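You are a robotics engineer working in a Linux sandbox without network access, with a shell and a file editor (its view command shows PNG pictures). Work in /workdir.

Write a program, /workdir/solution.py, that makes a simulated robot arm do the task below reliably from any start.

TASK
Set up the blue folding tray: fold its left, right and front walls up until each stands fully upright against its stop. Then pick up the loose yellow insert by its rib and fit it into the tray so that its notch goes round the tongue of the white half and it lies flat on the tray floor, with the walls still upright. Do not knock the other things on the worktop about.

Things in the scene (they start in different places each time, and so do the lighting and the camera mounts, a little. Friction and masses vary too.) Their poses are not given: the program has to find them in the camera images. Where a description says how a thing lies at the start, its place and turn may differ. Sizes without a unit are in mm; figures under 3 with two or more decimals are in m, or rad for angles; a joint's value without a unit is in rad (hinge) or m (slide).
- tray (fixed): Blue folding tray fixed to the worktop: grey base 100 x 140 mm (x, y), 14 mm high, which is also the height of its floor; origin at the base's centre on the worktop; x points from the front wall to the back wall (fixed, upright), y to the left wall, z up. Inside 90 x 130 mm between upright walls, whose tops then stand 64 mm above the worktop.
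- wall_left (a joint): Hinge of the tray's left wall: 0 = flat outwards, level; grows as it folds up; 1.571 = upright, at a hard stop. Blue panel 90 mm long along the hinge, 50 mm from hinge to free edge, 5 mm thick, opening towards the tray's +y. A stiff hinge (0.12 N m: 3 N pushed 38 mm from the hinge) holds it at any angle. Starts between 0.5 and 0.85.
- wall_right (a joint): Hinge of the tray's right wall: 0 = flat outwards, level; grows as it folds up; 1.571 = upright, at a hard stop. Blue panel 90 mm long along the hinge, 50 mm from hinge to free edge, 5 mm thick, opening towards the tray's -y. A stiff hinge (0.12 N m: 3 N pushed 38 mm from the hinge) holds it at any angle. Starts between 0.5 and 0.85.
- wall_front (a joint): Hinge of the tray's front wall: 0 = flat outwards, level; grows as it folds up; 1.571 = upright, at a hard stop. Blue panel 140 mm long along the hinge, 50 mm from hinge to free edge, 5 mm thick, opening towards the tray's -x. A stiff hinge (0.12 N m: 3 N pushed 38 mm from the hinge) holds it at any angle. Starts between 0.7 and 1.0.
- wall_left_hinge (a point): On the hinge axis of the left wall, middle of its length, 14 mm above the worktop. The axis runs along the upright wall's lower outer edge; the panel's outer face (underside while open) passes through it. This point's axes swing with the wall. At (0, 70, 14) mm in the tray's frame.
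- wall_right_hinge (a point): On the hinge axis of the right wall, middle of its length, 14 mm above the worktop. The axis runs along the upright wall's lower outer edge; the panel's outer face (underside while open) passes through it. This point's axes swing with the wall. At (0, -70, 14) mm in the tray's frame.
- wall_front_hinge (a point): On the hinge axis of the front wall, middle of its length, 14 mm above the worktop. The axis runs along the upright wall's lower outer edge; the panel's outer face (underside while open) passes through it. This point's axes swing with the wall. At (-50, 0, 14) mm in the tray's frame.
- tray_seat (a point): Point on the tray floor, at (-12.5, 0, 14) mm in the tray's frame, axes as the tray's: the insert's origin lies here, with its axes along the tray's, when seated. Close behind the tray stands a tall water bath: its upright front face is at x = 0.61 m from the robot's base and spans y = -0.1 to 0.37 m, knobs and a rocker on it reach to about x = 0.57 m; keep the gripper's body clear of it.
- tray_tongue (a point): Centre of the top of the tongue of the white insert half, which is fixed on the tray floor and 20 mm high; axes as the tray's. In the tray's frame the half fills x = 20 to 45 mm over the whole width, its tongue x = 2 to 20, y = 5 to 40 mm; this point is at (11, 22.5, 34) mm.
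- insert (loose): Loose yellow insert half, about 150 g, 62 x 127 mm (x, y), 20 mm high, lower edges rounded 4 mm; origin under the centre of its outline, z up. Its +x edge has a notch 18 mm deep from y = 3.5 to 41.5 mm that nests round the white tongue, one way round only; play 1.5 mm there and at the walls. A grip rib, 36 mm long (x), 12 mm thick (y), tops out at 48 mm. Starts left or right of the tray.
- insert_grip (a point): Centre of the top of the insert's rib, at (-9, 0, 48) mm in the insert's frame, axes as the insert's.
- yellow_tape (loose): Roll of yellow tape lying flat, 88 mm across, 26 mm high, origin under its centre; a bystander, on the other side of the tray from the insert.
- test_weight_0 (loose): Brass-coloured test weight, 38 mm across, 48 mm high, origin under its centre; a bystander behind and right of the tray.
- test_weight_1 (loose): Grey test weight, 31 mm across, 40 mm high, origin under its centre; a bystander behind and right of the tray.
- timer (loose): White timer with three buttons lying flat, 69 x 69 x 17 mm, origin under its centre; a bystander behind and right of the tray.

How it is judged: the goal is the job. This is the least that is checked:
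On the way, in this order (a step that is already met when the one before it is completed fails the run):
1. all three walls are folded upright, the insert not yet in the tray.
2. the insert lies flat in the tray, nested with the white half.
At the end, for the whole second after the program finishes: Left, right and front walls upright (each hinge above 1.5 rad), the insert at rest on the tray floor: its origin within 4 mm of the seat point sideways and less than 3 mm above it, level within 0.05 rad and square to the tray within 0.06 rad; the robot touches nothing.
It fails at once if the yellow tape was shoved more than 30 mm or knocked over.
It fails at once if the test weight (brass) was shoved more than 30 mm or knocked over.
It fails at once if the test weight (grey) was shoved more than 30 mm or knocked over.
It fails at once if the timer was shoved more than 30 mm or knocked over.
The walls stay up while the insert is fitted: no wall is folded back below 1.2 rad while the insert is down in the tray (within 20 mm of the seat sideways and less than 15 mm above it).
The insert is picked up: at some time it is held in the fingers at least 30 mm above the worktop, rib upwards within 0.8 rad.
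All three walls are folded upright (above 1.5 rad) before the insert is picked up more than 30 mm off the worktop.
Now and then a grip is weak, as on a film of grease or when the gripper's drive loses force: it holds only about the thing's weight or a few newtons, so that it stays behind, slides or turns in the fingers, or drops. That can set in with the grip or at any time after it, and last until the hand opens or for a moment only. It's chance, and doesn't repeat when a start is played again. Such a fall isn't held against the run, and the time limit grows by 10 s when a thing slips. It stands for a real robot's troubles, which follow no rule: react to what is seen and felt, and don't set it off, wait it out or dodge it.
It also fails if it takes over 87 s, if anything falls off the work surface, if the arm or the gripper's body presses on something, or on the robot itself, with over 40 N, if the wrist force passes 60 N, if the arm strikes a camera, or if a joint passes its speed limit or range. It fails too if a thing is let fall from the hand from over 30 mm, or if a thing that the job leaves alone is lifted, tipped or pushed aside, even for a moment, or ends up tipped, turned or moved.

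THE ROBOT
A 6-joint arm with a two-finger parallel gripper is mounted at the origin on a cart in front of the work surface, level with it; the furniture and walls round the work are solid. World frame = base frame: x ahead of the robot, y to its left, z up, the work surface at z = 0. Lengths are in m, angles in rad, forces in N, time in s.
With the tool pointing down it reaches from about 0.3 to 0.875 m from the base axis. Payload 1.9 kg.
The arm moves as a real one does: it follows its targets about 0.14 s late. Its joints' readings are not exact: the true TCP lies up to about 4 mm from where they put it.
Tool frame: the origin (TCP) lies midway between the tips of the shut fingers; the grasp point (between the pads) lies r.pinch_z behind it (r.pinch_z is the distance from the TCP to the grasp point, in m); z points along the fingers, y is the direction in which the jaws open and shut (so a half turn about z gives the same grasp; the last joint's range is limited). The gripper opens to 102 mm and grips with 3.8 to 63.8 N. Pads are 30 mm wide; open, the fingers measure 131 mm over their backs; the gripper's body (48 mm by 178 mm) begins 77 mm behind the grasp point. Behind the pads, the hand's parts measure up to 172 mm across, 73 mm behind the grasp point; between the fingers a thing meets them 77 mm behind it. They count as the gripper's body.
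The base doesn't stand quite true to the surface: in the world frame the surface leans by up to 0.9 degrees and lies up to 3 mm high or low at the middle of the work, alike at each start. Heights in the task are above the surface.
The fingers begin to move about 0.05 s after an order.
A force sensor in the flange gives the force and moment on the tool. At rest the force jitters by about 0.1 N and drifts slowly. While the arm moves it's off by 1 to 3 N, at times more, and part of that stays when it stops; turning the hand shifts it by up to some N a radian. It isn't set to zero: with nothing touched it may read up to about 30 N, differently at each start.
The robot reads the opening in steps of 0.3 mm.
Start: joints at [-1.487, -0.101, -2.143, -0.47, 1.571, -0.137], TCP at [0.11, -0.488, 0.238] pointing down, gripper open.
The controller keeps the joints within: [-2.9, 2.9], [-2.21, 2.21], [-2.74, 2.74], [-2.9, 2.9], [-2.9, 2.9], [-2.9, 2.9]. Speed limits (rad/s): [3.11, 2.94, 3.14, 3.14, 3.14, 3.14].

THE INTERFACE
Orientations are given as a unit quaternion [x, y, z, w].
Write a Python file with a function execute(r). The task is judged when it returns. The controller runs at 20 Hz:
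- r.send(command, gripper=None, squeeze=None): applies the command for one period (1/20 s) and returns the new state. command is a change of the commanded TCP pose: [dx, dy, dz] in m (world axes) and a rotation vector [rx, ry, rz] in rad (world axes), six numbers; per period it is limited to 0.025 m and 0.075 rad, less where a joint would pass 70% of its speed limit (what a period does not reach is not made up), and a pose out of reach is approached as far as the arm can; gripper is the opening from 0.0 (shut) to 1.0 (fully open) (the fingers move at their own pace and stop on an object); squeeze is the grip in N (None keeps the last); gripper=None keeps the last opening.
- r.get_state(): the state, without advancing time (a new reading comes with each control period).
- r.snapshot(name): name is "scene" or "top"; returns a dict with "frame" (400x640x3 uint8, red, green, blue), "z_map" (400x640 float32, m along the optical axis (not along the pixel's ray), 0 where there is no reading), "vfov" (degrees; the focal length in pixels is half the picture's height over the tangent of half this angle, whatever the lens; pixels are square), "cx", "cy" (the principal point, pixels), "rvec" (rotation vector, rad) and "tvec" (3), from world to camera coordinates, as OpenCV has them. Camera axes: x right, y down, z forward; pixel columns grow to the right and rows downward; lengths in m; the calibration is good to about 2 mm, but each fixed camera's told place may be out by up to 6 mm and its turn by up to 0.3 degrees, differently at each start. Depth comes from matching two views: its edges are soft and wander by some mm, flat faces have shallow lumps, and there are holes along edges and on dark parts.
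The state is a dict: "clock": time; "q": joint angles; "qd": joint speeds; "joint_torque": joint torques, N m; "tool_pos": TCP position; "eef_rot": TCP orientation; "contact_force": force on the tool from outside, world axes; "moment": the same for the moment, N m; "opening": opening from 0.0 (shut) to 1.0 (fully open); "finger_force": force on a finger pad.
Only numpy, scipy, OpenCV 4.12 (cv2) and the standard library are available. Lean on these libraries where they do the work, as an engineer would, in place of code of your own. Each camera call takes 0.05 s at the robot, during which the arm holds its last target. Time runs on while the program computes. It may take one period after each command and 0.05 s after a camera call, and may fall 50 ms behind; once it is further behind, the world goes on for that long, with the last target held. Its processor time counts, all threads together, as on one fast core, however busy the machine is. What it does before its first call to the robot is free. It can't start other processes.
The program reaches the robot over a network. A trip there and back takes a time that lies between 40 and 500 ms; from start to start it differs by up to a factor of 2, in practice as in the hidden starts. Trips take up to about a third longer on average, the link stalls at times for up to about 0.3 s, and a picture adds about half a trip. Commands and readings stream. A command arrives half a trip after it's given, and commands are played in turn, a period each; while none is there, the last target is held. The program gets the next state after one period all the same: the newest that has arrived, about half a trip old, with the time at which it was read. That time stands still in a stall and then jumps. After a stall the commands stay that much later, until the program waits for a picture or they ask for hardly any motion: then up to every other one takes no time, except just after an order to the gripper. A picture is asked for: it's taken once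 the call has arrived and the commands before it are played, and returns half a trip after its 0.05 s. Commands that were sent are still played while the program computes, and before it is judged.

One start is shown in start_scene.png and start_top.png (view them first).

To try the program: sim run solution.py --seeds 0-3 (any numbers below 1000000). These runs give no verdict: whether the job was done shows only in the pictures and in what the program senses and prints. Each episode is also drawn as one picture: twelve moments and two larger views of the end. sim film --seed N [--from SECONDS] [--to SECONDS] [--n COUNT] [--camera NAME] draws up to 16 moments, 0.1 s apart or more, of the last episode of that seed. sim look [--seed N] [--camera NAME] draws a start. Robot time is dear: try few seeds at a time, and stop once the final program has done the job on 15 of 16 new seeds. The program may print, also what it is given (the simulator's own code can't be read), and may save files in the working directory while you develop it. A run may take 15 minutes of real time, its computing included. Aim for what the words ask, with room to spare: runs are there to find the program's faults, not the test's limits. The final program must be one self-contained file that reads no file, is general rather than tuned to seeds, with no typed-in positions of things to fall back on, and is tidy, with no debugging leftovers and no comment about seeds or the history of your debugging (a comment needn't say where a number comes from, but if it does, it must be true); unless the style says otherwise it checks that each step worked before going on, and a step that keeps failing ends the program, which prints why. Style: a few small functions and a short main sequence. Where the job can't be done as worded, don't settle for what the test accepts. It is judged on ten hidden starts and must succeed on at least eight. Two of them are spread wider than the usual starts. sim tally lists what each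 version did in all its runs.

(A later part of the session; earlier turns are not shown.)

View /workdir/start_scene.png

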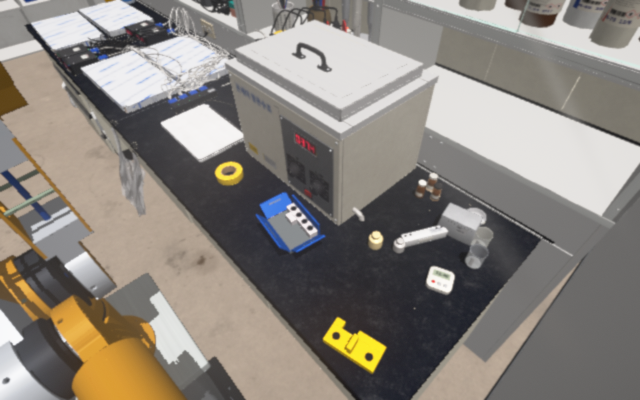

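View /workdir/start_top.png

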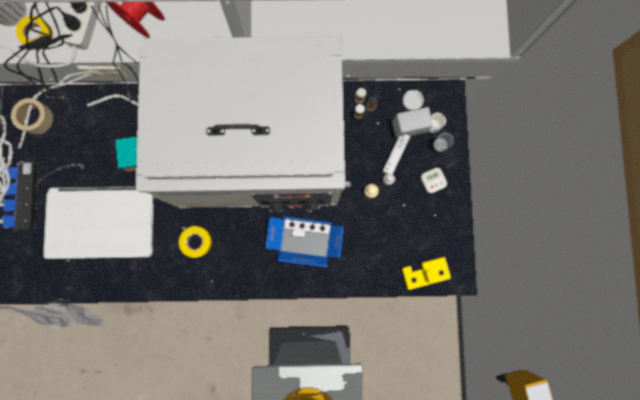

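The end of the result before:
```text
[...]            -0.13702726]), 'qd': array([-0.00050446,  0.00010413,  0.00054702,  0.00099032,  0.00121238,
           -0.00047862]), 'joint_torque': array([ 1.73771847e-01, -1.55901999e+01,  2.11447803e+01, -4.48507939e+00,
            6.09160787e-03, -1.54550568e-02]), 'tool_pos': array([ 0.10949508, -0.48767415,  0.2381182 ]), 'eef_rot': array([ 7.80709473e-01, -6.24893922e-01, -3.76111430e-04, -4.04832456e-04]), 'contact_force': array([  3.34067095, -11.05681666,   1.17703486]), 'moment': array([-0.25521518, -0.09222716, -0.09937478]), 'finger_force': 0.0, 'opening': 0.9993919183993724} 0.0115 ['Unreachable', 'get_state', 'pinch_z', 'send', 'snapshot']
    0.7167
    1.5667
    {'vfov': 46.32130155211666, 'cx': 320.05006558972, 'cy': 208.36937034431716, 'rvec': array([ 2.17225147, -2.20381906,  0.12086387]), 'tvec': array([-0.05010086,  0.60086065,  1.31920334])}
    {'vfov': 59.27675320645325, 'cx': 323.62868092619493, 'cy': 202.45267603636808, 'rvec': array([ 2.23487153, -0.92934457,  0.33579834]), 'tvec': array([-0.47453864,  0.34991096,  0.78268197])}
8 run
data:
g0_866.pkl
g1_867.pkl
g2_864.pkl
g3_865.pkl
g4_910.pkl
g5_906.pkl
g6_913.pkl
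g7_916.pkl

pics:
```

```bash
cd /workdir; cat > v.py <<'E'
import numpy as np, pickle, glob, cv2
def load(): return [pickle.load(open(f,'rb')) for f in sorted(glob.glob('data/g*.pkl'))]
def K(s):
    f=200/np.tan(np.radians(s['vfov'])/2); return f
def proj(s,P):
    R=cv2.Rodrigues(s['rvec'])[0]; c=P@R.T+s['tvec']; f=K(s)
    return np.stack([c[...,0]/c[...,2]*f+s['cx'],c[...,1]/c[...,2]*f+s['cy']],-1)
def cloud(s,z=None):
    z=s['z_map'] if z is None else z
    R=cv2.Rodrigues(s['rvec'])[0]; f=K(s); v,u=np.mgrid[:400,:640]
    c=np.stack([(u-s['cx'])/f*z,(v-s['cy'])/f*z,z],-1)
    return (c-s['tvec'])@R
if __name__=='__main__':
    D=load()
    for n in('top','scene'):
        cv2.imwrite('pics/all_%s.png'%n,np.vstack([np.hstack([D[i*2+j][n][0]['frame'][...,::-1] for j in range(2)]) for i in range(4)]))
    rows=[]
    for d in D[:4]:
        row=[]
        for n,h in(('top',50),('scene',50)):
            s=d[n][0]; u,v=proj(s,np.array([.49,0,.02])).astype(int)
            im=s['frame'][v-h:v+h,u-h:u+h,::-1]; Z=cloud(s)[v-h:v+h,u-h:u+h,2]
            zi=cv2.applyColorMap(np.clip((Z+.01)/.08*255,0,255).astype('u1'),cv2.COLORMAP_JET); zi[s['z_map'][v-h:v+h,u-h:u+h]==0]=0
            row+=[cv2.resize(x,None,fx=4,fy=4,interpolation=cv2.INTER_NEAREST) for x in(im,zi)]
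            print(n,-cv2.Rodrigues(s['rvec'])[0].T@s['tvec'])
        rows.append(np.hstack(row))
    cv2.imwrite('pics/z.png',np.vstack(rows))
E
python3 v.py
```

View /workdir/pics/z.png

View /workdir/pics/all_top.png

View /workdir/pics/all_scene.png

```text
top [ 0.46888663 -0.04286467  1.39953785]
scene [ 0.16591204 -0.54956244  0.8123419 ]
top [ 0.48406966 -0.0432757   1.39425601]
scene [ 0.17551979 -0.53789859  0.81651552]
top [ 0.48223895 -0.03525581  1.37051515]
scene [ 0.18666982 -0.53086007  0.80620334]
top [ 0.4825211  -0.02457831  1.37502673]
scene [ 0.17046508 -0.54923736  0.80369081]
```

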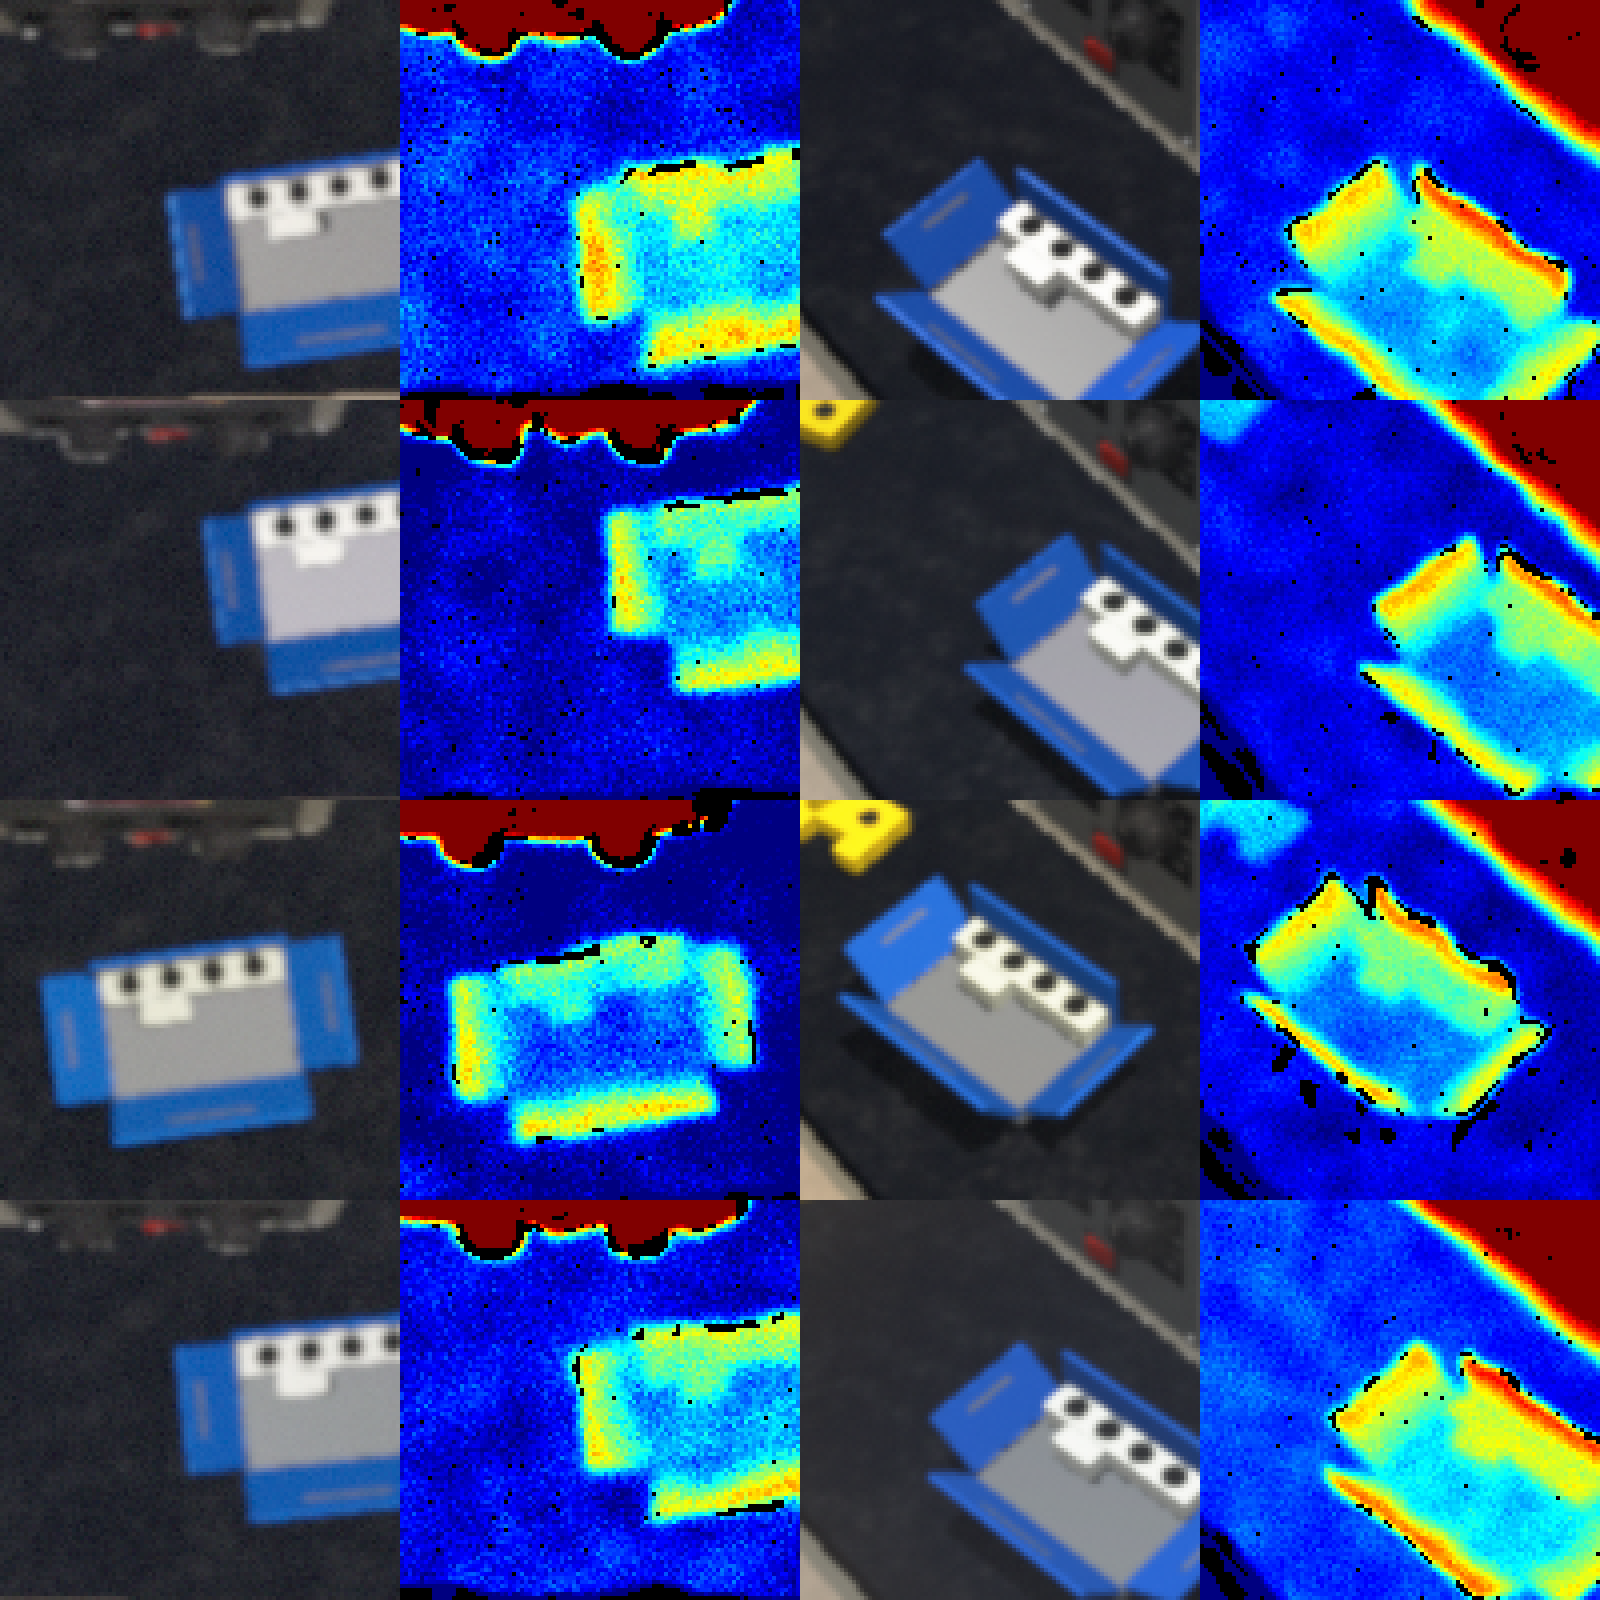

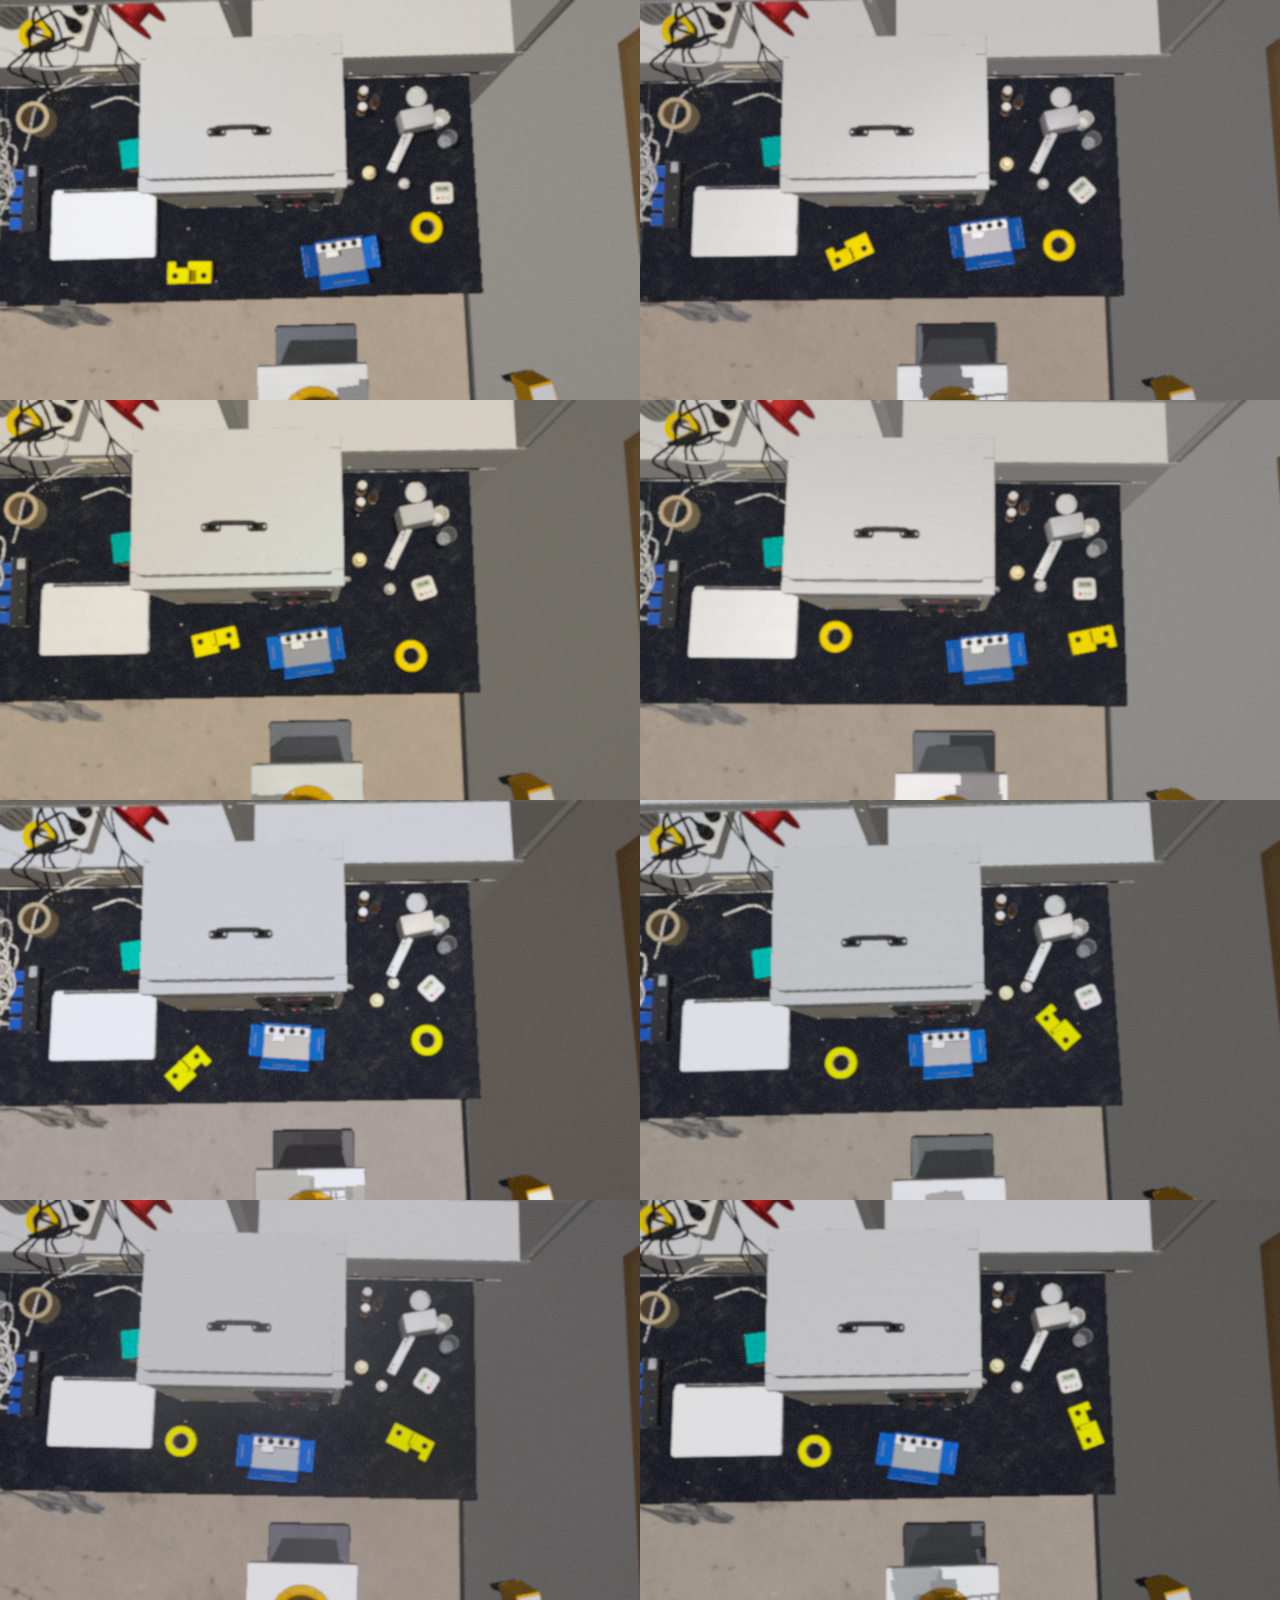

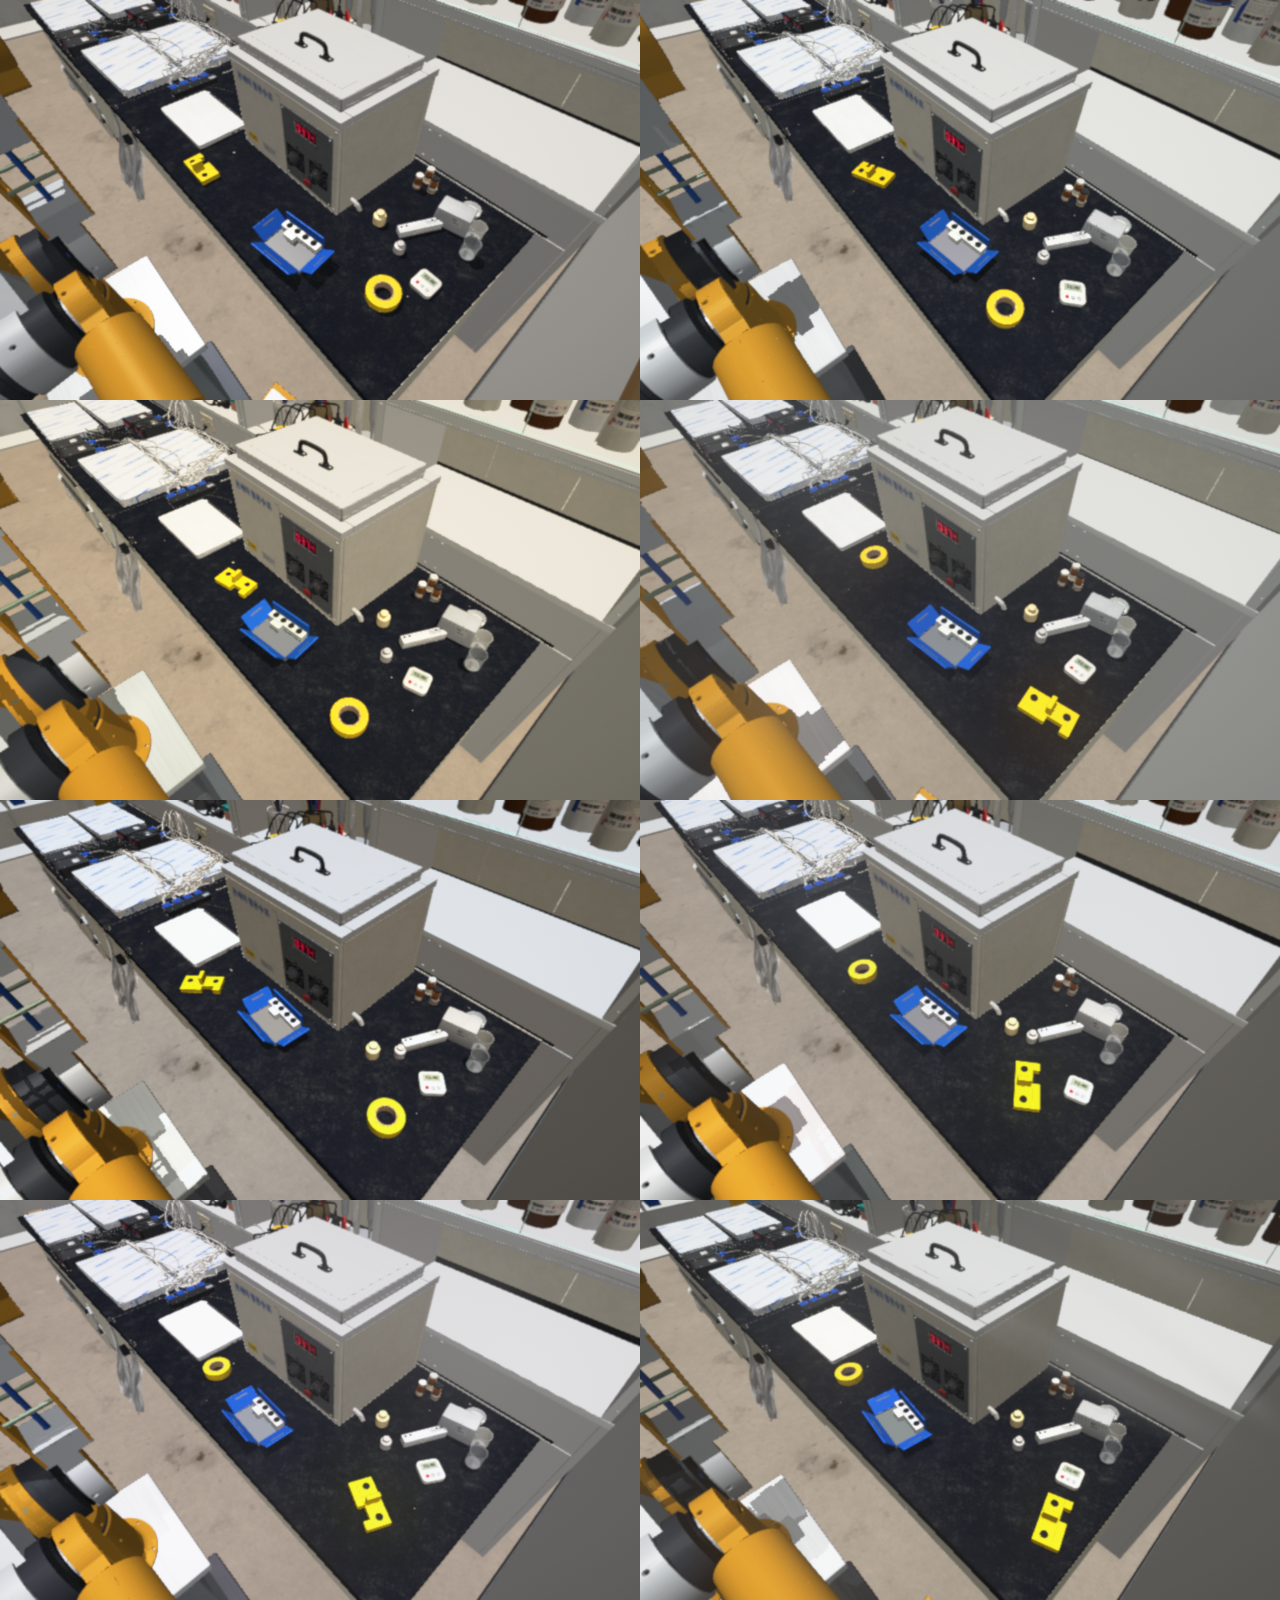

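```bash
cd /workdir; cat > m.py <<'E'
from v import *
D=load()
H=np.full((450,700),-1.)
for i,d in enumerate(D):
    for n in('top','scene'):
        s=d[n][0]; P=cloud(s); ok=(s['z_map']>0)
        Q=P[ok&(s['frame'].max(2)<75)&(P[...,0]>.36)&(P[...,0]<.57)&(abs(P[...,1])<.42)&(abs(P[...,2])<.025)]
        for k in range(3):
            A=np.c_[Q[:,0]-.46,Q[:,1],np.ones(len(Q))]; c=np.linalg.lstsq(A,Q[:,2],rcond=None)[0]; e=Q[:,2]-A@c; Q=Q[abs(e)<2.5*e.std()]
        print(i,n,c.round(4),e.std().round(4), np.std(d[n][0]['z_map'][220:260,200:230]-d[n][1]['z_map'][220:260,200:230]).round(4))
        if i==3:
            Q=P[ok&(P[...,2]<.7)]; r=((1-Q[:,0])/.002).astype(int); cc=((.6-Q[:,1])/.002).astype(int); m=(r>=0)&(r<450)&(cc>=0)&(cc<700)
            np.maximum.at(H,(r[m],cc[m]),Q[m,2])
        if n=='scene' and i<3:
            Q=P[ok&(P[...,0]>.55)&(P[...,0]<.7)&(P[...,1]>-.1)&(P[...,1]<.37)]
            print([(round(z,2),np.percentile(Q[(Q[:,2]>z)&(Q[:,2]<z+.03),0],1).round(3)) for z in np.arange(.06,.4,.03).tolist() if ((Q[:,2]>z)&(Q[:,2]<z+.03)).any()])
im=cv2.applyColorMap(np.clip((H+.02)/.4*255,0,255).astype('u1'),cv2.COLORMAP_JET); im[H==-1]=0
im=cv2.resize(im,None,fx=2,fy=2,interpolation=0)
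for k in range(0,1400,100): cv2.line(im,(k,0),(k,900),(255,255,255)); cv2.putText(im,'%.1f'%(.6-k/1000),(k,890),0,.5,(255,255,255)); cv2.line(im,(0,k),(1400,k),(255,255,255)); cv2.putText(im,'%.1f'%(1-k/1000),(0,k),0,.5,(255,255,255))
cv2.imwrite('pics/h.png',im)
rows=[]
for d in D:
    row=[]
    for n in('top','scene'):
        s=d[n][0]; f=s['frame'].astype(int); P=cloud(s)
        m=((np.minimum(f[...,0],f[...,1])-f[...,2])>80)&(P[...,0]>.33)&(P[...,0]<.6)&(abs(P[...,2])<.08)
        k,l,st,c=cv2.connectedComponentsWithStats(m.astype('u1'))
        for j in 1+np.argsort(-st[1:,4])[:2]:
            u,v=c[j].astype(int); row.append(cv2.resize(cv2.getRectSubPix(s['frame'][...,::-1].copy(),(80,80),(float(u),float(v))),None,fx=4,fy=4,interpolation=cv2.INTER_CUBIC))
    rows.append(np.hstack(row))
cv2.imwrite('pics/i.png',np.vstack(rows[:4]))
E
python3 m.py
```

View /workdir/pics/h.png

View /workdir/pics/i.png

```text
0 top [-0.0126  0.0053  0.0012] 0.0037 0.1849
0 scene [-0.0125  0.0072  0.0001] 0.0022 0.4225
[(0.06, np.float64(0.603)), (0.09, np.float64(0.595)), (0.12, np.float64(0.585)), (0.15, np.float64(0.597)), (0.18, np.float64(0.609)), (0.21, np.float64(0.61)), (0.24, np.float64(0.611)), (0.27, np.float64(0.61)), (0.3, np.float64(0.613)), (0.33, np.float64(0.612)), (0.36, np.float64(0.638))]
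1 top [-0.0093 -0.0006 -0.0056] 0.0037 0.1834
1 scene [-0.0094 -0.0001 -0.0029] 0.0021 0.4597
[(0.06, np.float64(0.606)), (0.09, np.float64(0.595)), (0.12, np.float64(0.589)), (0.15, np.float64(0.607)), (0.18, np.float64(0.612)), (0.21, np.float64(0.611)), (0.24, np.float64(0.613)), (0.27, np.float64(0.614)), (0.3, np.float64(0.616)), (0.33, np.float64(0.616)), (0.36, np.float64(0.64))]
2 top [-0.0126  0.0087 -0.0082] 0.0037 0.193
2 scene [-0.0102  0.0064 -0.0035] 0.0022 0.4167
[(0.06, np.float64(0.611)), (0.09, np.float64(0.597)), (0.12, np.float64(0.592)), (0.15, np.float64(0.613)), (0.18, np.float64(0.617)), (0.21, np.float64(0.617)), (0.24, np.float64(0.617)), (0.27, np.float64(0.617)), (0.3, np.float64(0.618)), (0.33, np.float64(0.619)), (0.36, np.float64(0.645))]
3 top [-0.0044  0.0006 -0.0018] 0.0036 0.1183
3 scene [-0.0111  0.0079  0.0046] 0.002 0.4436
4 top [-0.0116  0.0024  0.0009] 0.0036 0.1274
4 scene [-0.0123  0.0013 -0.0015] 0.0021 0.3405
5 top [-0.0144  0.0042 -0.0043] 0.0035 0.1116
5 scene [-0.0185  0.0015 -0.0011] 0.0021 0.4067
6 top [-0.0118 -0.001   0.0034] 0.0038 0.1143
6 scene [-0.0082  0.0036 -0.003 ] 0.002 0.4617
7 top [-0.0087  0.0047  0.0073] 0.0034 0.2233
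7 scene [-0.0167  0.0055 -0.0002] 0.0021 0.3519
```

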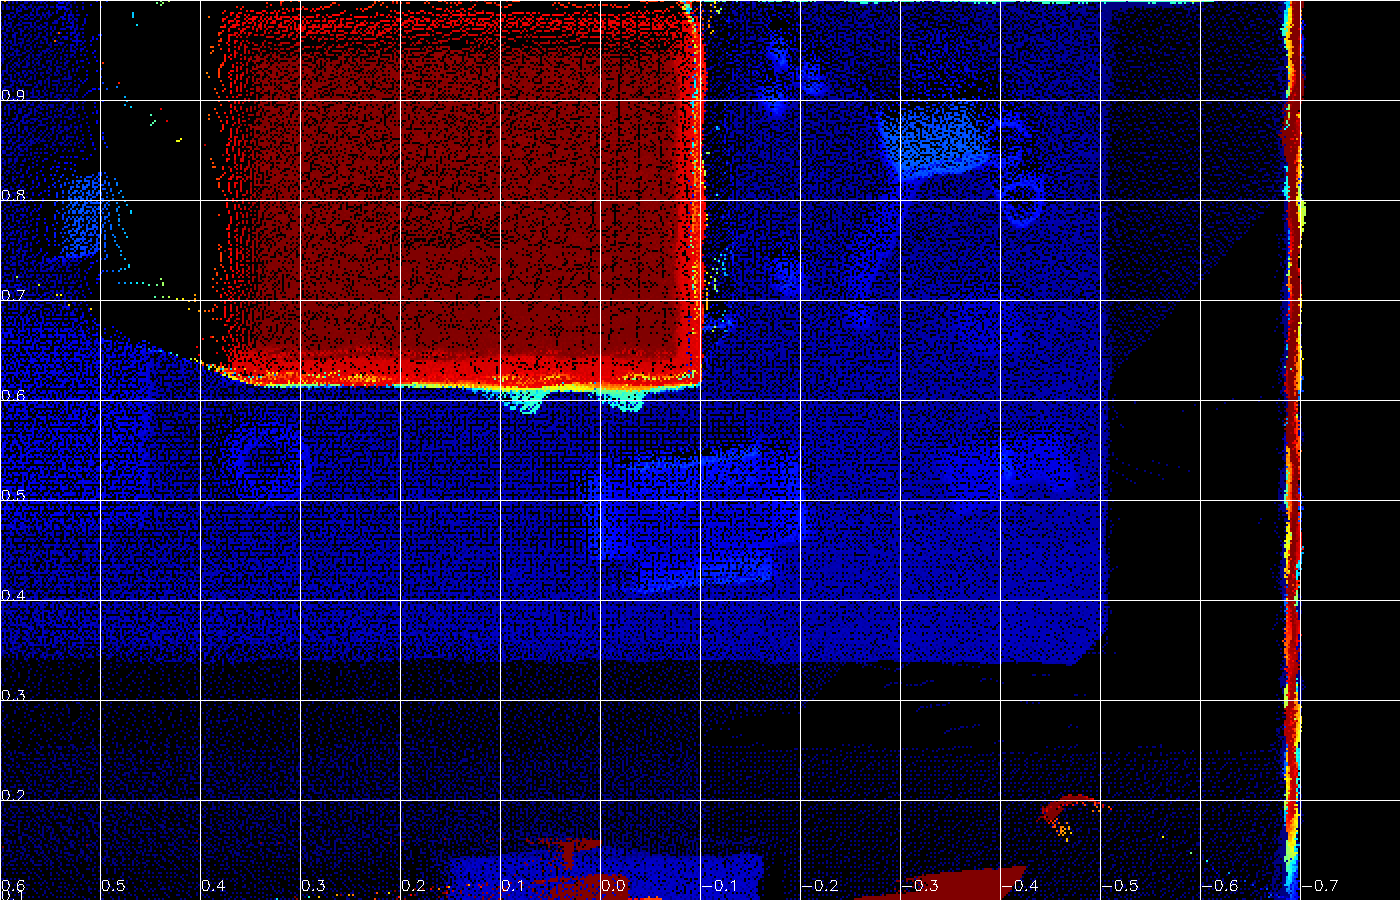

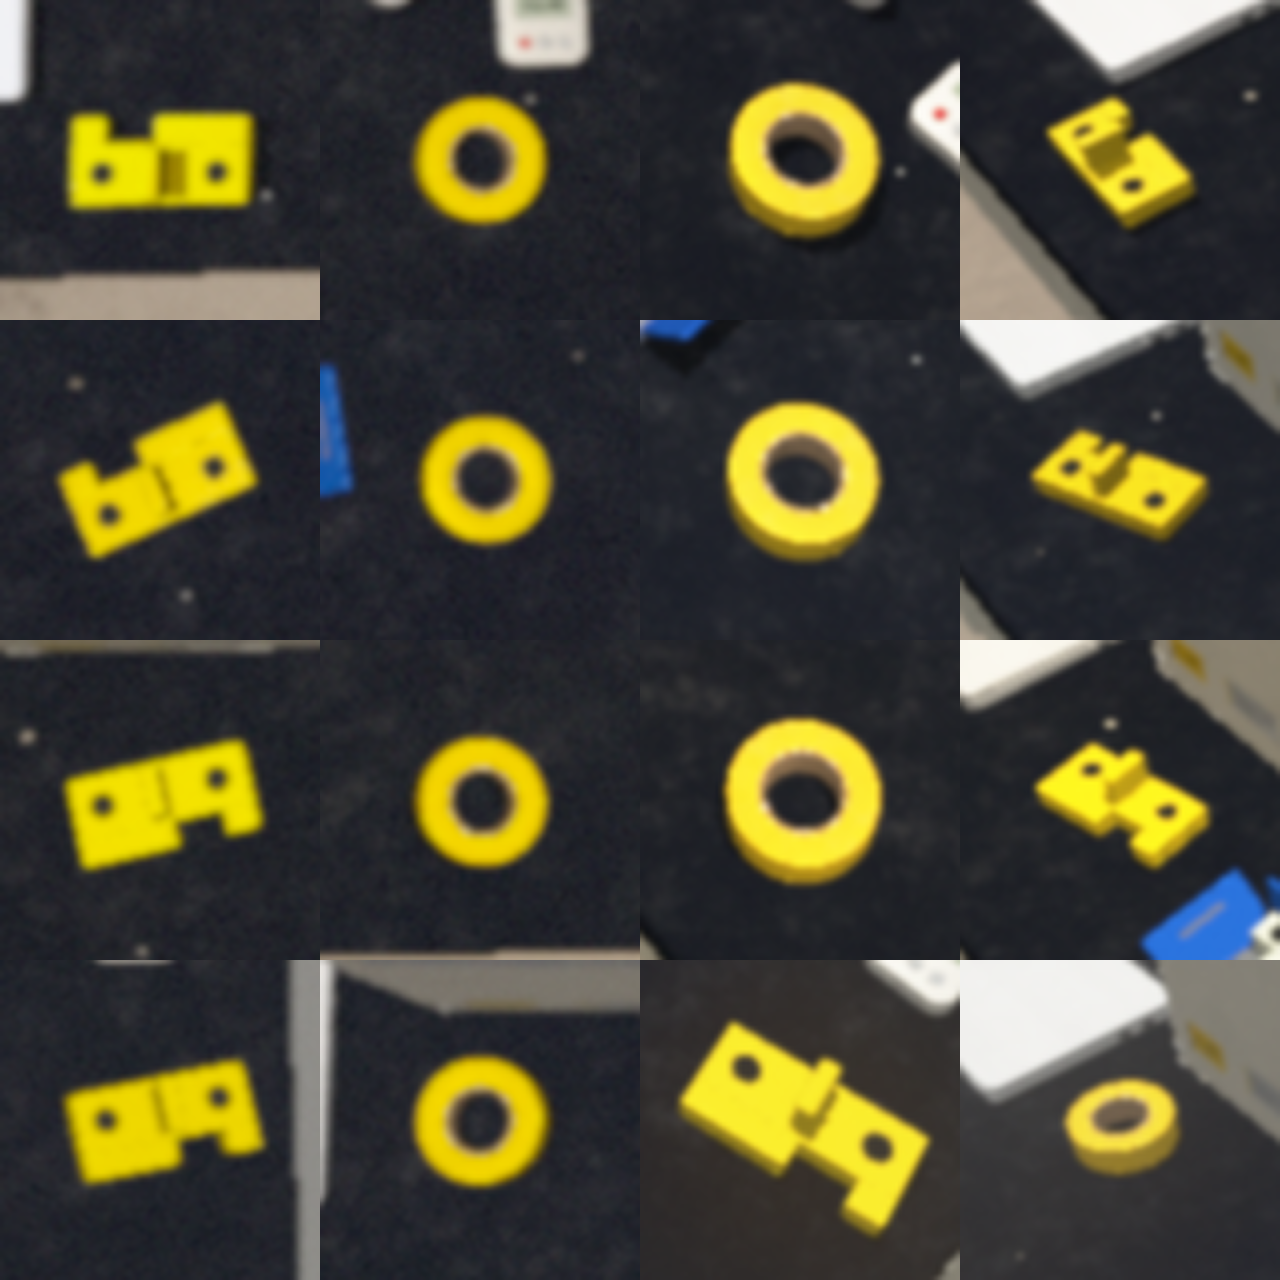

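```bash
cd /workdir; cat > vis.py <<'E'
import itertools

import cv2
import numpy as np
from scipy.optimize import least_squares
from scipy.spatial.transform import Rotation as Rot

UP = np.pi / 2
CAMERAS = ("top", "scene")
HINGES = {"left": (np.array([0., 1, 0]), .070, .045), "right": (np.array([0., -1, 0]), .070, .045),
          "front": (np.array([-1., 0, 0]), .050, .070)}
Z = np.array([0., 0, 1])


class Failure(Exception):
    """A step that did not work."""


def pose(pos=(0, 0, 0), yaw=0., pitch=0., roll=0.):
    T = np.eye(4)
    T[:3, :3] = Rot.from_euler("ZYX", [yaw, pitch, roll]).as_matrix()
    T[:3, 3] = pos
    return T


def apply(T, points):
    return points @ T[:3, :3].T + T[:3, 3]


def yaw_of(T):
    return np.arctan2(T[1, 0], T[0, 0])


def box(x, y, z):
    return np.array(list(itertools.product(x, y, z))) / 1000


INSERT = [box((-31, 13), (-63.5, 63.5), (2, 20)), box((13, 31), (-63.5, 3.5), (2, 20)),
          box((13, 31), (41.5, 63.5), (2, 20)), box((-27, 9), (-6, 6), (20, 48))]


def wall_box(name, angle):
    out, reach, half = HINGES[name]
    along, inward = out * np.cos(angle) + Z * np.sin(angle), Z * np.cos(angle) - out * np.sin(angle)
    return box((0, 50), (0, 5), (-1000 * half, 1000 * half)) @ [along, inward, np.cross(out, Z)] + out * reach + .014 * Z


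def tray_parts(angles):
    left, right, front = (wall_box(n, a) for n, a in zip(HINGES, angles))
    return [(box((45, 50), (-70, 70), (14, 64)), 1), (left, 1), (box((20, 45), (-65, 65), (14, 34)), 0), (front, 1), (right, 1)]


class View:
    def __init__(self, shot, frame=np.eye(4)):
        self.f = 200 / np.tan(np.radians(shot["vfov"]) / 2)
        self.centre = np.array([shot["cx"], shot["cy"]])
        cam = pose(shot["tvec"])
        cam[:3, :3] = Rot.from_rotvec(shot["rvec"]).as_matrix()
        self.cam = cam @ frame
        self.depth = shot["z_map"]
        red, green, blue = cv2.split(shot["frame"].astype(np.float32))
        self.dark = np.maximum(green, blue) < 75
        self.blue = np.clip((blue - red - 20) / 80, 0, 1)
        self.yellow = np.clip((2 * green - red - blue - 20) / 90, 0, 1) * (green > 1.4 * blue)

    def points(self, mask):
        v, u = np.nonzero(mask & (self.depth > 0))
        rays = np.c_[(np.c_[u, v] - self.centre) / self.f, np.ones(len(u))]
        return apply(np.linalg.inv(self.cam), rays * self.depth[v, u, None])

    def project(self, points):
        p = apply(self.cam, points)
        return p[:, :2] / p[:, 2:] * self.f + self.centre

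    def window(self, point, radius):
        half = radius * self.f / apply(self.cam, point)[2]
        uv = self.project(point[None])[0]
        lo, hi = np.clip([uv - half, uv + half], 0, (640, 400)).astype(int)
        return np.s_[lo[1]:hi[1], lo[0]:hi[0]]

    def render(self, parts, T, win):
        rows, cols = win
        size = (cols.stop - cols.start, rows.stop - rows.start)
        image = np.zeros((4 * size[1], 4 * size[0]), np.uint8)
        for corners, value in parts:
            uv = (self.project(apply(T, corners)) - (cols.start, rows.start) + .5) * 4 - .5
            cv2.fillConvexPoly(image, cv2.convexHull(np.int32(uv * 16)), 255 * value, cv2.LINE_AA, 4)
        return cv2.resize(image, size, interpolation=cv2.INTER_AREA) / np.float32(255)


def fit(views, colour, model, guess, steps, radius):
    """model(p)->(parts,T)"""
    wins = [v.window(model(guess)[1][:3, 3], radius) for v in views]
    def error(d, blur):
        parts, T = model(guess + d * steps)
        return np.concatenate([cv2.GaussianBlur(v.render(parts, T, w) - getattr(v, colour)[w], (0, 0), blur).ravel() for v, w in zip(views, wins)])
    d = np.zeros(len(guess))
    for blur in (3, 1):
        jac = lambda d, b: np.transpose([(error(d + e, b) - error(d - e, b)) / 2 for e in np.eye(len(d))])
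        res = least_squares(error, d, jac, args=(blur,), loss="soft_l1", f_scale=.2, max_nfev=8, ftol=3e-3)
        d = res.x
    area = sum(getattr(v, colour)[w].sum() for v, w in zip(views, wins))
    return guess + d * steps, (res.fun ** 2).sum() / area


def on_worktop(p):
    return (p[:, 0] > .35) & (p[:, 0] < .6) & (abs(p[:, 1]) < .45) & (abs(p[:, 2]) < .08)


def worktop_frame(view):
    p = view.points(view.dark)
    p = p[on_worktop(p)][::4]
    A = np.c_[p[:, :2], np.ones(len(p))]
    a, b, c = least_squares(lambda k: A @ k - p[:, 2], np.zeros(3), lambda k: A, loss="cauchy", f_scale=.004).x
    return pose((0, 0, c), 0, -a, b)


def tray_model(p):
    return tray_parts(p[3:]), pose((p[0], p[1], 0), p[2])


def locate_tray(shot):
    level = worktop_frame(View(shot))
    view = View(shot, level)
    p = view.points(view.blue > .7)
    p = p[on_worktop(p)]
    x, y = (np.percentile(p[:, :2], 3, axis=0) + np.percentile(p[:, :2], 97, axis=0)) / 2
    q, misfit = fit([view], "blue", tray_model, np.array([x + .015, y, 0, .7, .7, .85]), np.array([.001, .001, .015, .04, .04, .04]), .14)
    return level @ tray_model(q)[1], q, misfit, view
E
cat > t1.py <<'E'
from vis import *
from v import load
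import time
cv2.setNumThreads(1)
np.set_printoptions(precision=4,suppress=True,linewidth=150)
rows=[]
for d in load():
    row=[];vs=[]
    for n in CAMERAS:
        t=time.process_time(); T,q,m,v=locate_tray(d[n][0]); t=time.process_time()-t
        print(n,T[:3,3],q[2:],round(m,4),round(t,2),locate_tray(d[n][1])[1]-q)
        w=v.window(T[:3,3],.14); e=v.render(*tray_model(q),w)-v.blue[w]
        row.append(cv2.resize(np.uint8(128+127*e),(200,200),interpolation=0)); vs.append(View(d[n][0],T))
    v=vs[0]
    k,l=cv2.connectedComponents(np.uint8(v.yellow>.8)); best=[]
    for j in range(1,k):
        p=v.points(l==j)
        if len(p)<200 or abs(np.median(p,0)[2])>.08 or abs(np.median(p,0)[0])>.2: continue
        c=p.mean(0); ax=np.linalg.svd(p[:,:2]-c[:2],full_matrices=False)[2][1]
        for s in(1,-1):
            mod=lambda p:([(b,1) for b in INSERT],pose((p[0],p[1],0),p[2]))
            best.append(fit([v],'yellow',mod,np.array([c[0],c[1],np.arctan2(s*ax[1],s*ax[0])]),np.array([.001,.001,.02]),.09))
    best.sort(key=lambda b:b[1]); q=best[0][0]; print('  ins',q,[round(b[1],3) for b in best],'world',apply(T,np.r_[q[:2],0]))
    print('  scene',fit(vs[1:],'yellow',mod,q,np.array([.001,.001,.02]),.09)[0]-q)
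    m6=lambda p:([(b,1) for b in INSERT],pose(p[:3],*p[3:])); g=np.r_[q[:2],0,q[2],0,0]
    t=time.process_time();print('  6dof',fit(vs,'yellow',m6,g,np.array([.001]*3+[.03]*3),.09)[0]-g,time.process_time()-t)
    for v in vs:
        w=v.window(np.r_[q[:2],0],.09); e=v.render(*mod(q),w)-v.yellow[w]
        row.append(cv2.resize(np.uint8(128+127*e),(200,200),interpolation=0))
    rows.append(np.vstack(row))
cv2.imwrite('pics/r.png',np.hstack(rows))
E
OMP_NUM_THREADS=1 python3 t1.py
```

View /workdir/pics/r.png

```text
top [ 0.4661 -0.0881  0.0006] [0.118  0.598  0.5017 0.6959] 0.0174 0.08 [ 0.     -0.     -0.0005  0.0007  0.0021 -0.0027]
scene [ 0.4586 -0.085  -0.0005] [0.1158 0.6116 0.6254 0.7413] 0.0155 0.06 [-0.     -0.0001  0.0004  0.0038 -0.0006  0.0014]
  ins [ 0.0185  0.4446 -0.1383] [np.float32(0.03), np.float32(0.113), np.float32(0.87), np.float32(0.945)] world [0.4256 0.3588 0.0029]
  scene [-0.0004  0.002  -0.0003]
  6dof [ 0.001  -0.0005  0.001   0.0008 -0.1329 -0.0386] 0.03034627000000001
top [ 0.5185 -0.109  -0.0062] [0.1293 0.7804 0.6524 0.692 ] 0.0286 0.08 [-0.      0.0001 -0.0005  0.0024 -0.0042 -0.0038]
scene [ 0.5189 -0.1029 -0.0035] [0.1254 0.7683 0.7425 0.7409] 0.0172 0.09 [ 0.      0.0001  0.0005  0.0014  0.0005 -0.0024]
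  ins [0.0165 0.4034 0.2938] [np.float32(0.029), np.float32(0.122), np.float32(0.972), np.float32(0.983)] world [ 0.4848  0.2994 -0.003 ]
  scene [ 0.      0.0015 -0.0153]
  6dof [-0.0018 -0.0007  0.001  -0.0091  0.1418 -0.0285] 0.04799716999999992
top [ 0.4775  0.005  -0.0085] [0.1253 0.6897 0.6308 0.8956] 0.0194 0.09 [-0.0001  0.     -0.0004  0.0055 -0.0049 -0.0003]
scene [ 0.4852 -0.0005 -0.0039] [0.1221 0.701  0.6924 0.9295] 0.0114 0.09 [ 0.      0.0001  0.0002  0.0043 -0.0008 -0.0031]
  ins [ 0.0563  0.2576 -3.0478] [np.float32(0.036), np.float32(0.118), np.float32(0.949), np.float32(0.96)] world [ 0.5097  0.262  -0.0024]
  scene [-0.      0.0006 -0.0038]
  6dof [-0.0012 -0.0003  0.0009  0.003  -0.0972  0.    ] 0.05085630699999988
top [ 0.4977 -0.0953 -0.0024] [0.1074 0.5545 0.3852 0.7649] 0.016 0.09 [ 0.     -0.     -0.0005 -0.0051  0.0056 -0.0012]
scene [ 0.4915 -0.0966  0.0033] [0.1045 0.5648 0.5479 0.821 ] 0.0151 0.08 [ 0.      0.     -0.0002  0.0056 -0.0023  0.001 ]
  ins [ 0.0038 -0.3145 -3.0442] [np.float32(0.031), np.float32(0.113), np.float32(0.955), np.float32(0.969)] world [ 0.528  -0.409   0.0002]
  scene [ 0.003   0.0016 -0.0027]
  6dof [-0.0018  0.0008  0.0064 -0.0072 -0.1863  0.0152] 0.0669047629999997
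top [0.5163 0.0635 0.0002] [-0.0847  0.7644  0.5567  0.8577] 0.0184 0.08 [ 0.     -0.      0.0001 -0.0013  0.002  -0.0019]
scene [ 0.5185  0.0644 -0.0021] [-0.0819  0.7022  0.6083  0.8736] 0.0246 0.08 [-0.     -0.0001  0.0004  0.0323 -0.0009  0.0031]
  ins [-0.0939  0.2834 -2.3172] [np.float32(0.019), np.float32(0.107), np.float32(0.836), np.float32(0.902)] world [ 0.4481  0.3545 -0.0009]
  scene [-0.0014  0.0042 -0.0006]
  6dof [-0.0015 -0.002   0.0047 -0.0001 -0.1037  0.011 ] 0.048625311999999976
top [ 0.5159 -0.0009 -0.005 ] [0.0374 0.7346 0.4904 0.7436] 0.015 0.08 [-0.0001  0.      0.0003  0.0006 -0.0068 -0.0034]
scene [ 0.5175 -0.0009 -0.0018] [0.0419 0.7148 0.5746 0.7775] 0.0206 0.08 [-0.     -0.0002 -0.     -0.0049  0.0031  0.0014]
  ins [ 0.0383 -0.3286 -0.9244] [np.float32(0.025), np.float32(0.116), np.float32(0.91), np.float32(0.93)] world [ 0.5695 -0.3276 -0.0033]
  scene [0.0025 0.001  0.0094]
  6dof [-0.0006  0.0004  0.005  -0.0006  0.0302 -0.0402] 0.061591632999999923
top [0.4677 0.0837 0.0032] [-0.0601  0.6343  0.4678  0.9289] 0.011 0.08 [ 0.      0.0001  0.0005 -0.0005 -0.0061 -0.0042]
scene [ 0.4721  0.093  -0.0027] [-0.061   0.6341  0.5049  0.92  ] 0.0161 0.1 [ 0.      0.0001  0.0004  0.0073 -0.0022  0.0001]
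  ins [ 0.0656 -0.3925  2.7496] [np.float32(0.023), np.float32(0.114), np.float32(0.917), np.float32(0.988)] world [ 0.5136 -0.3027 -0.0045]
  scene [ 0.0017 -0.0016  0.0055]
  6dof [ 0.001  -0.0011  0.0004  0.007  -0.0166 -0.0093] 0.03518158199999988
top [0.4743 0.0664 0.0076] [-0.1505  0.5437  0.4889  0.9015] 0.012 0.09 [-0.     -0.0001  0.      0.0001  0.0021  0.0024]
scene [ 0.4701  0.0677 -0.    ] [-0.1554  0.618   0.5395  0.9228] 0.0179 0.1 [ 0.0001 -0.      0.0001 -0.0057  0.0002  0.0009]
  ins [ 0.1455 -0.4728 -1.0827] [np.float32(0.02), np.float32(0.113), np.float32(0.886), np.float32(0.97)] world [ 0.5406 -0.422  -0.0035]
  scene [0.0019 0.0007 0.0047]
  6dof [-0.0004  0.0007  0.0027 -0.0022  0.0656 -0.0519] 0.046310317000000545
```

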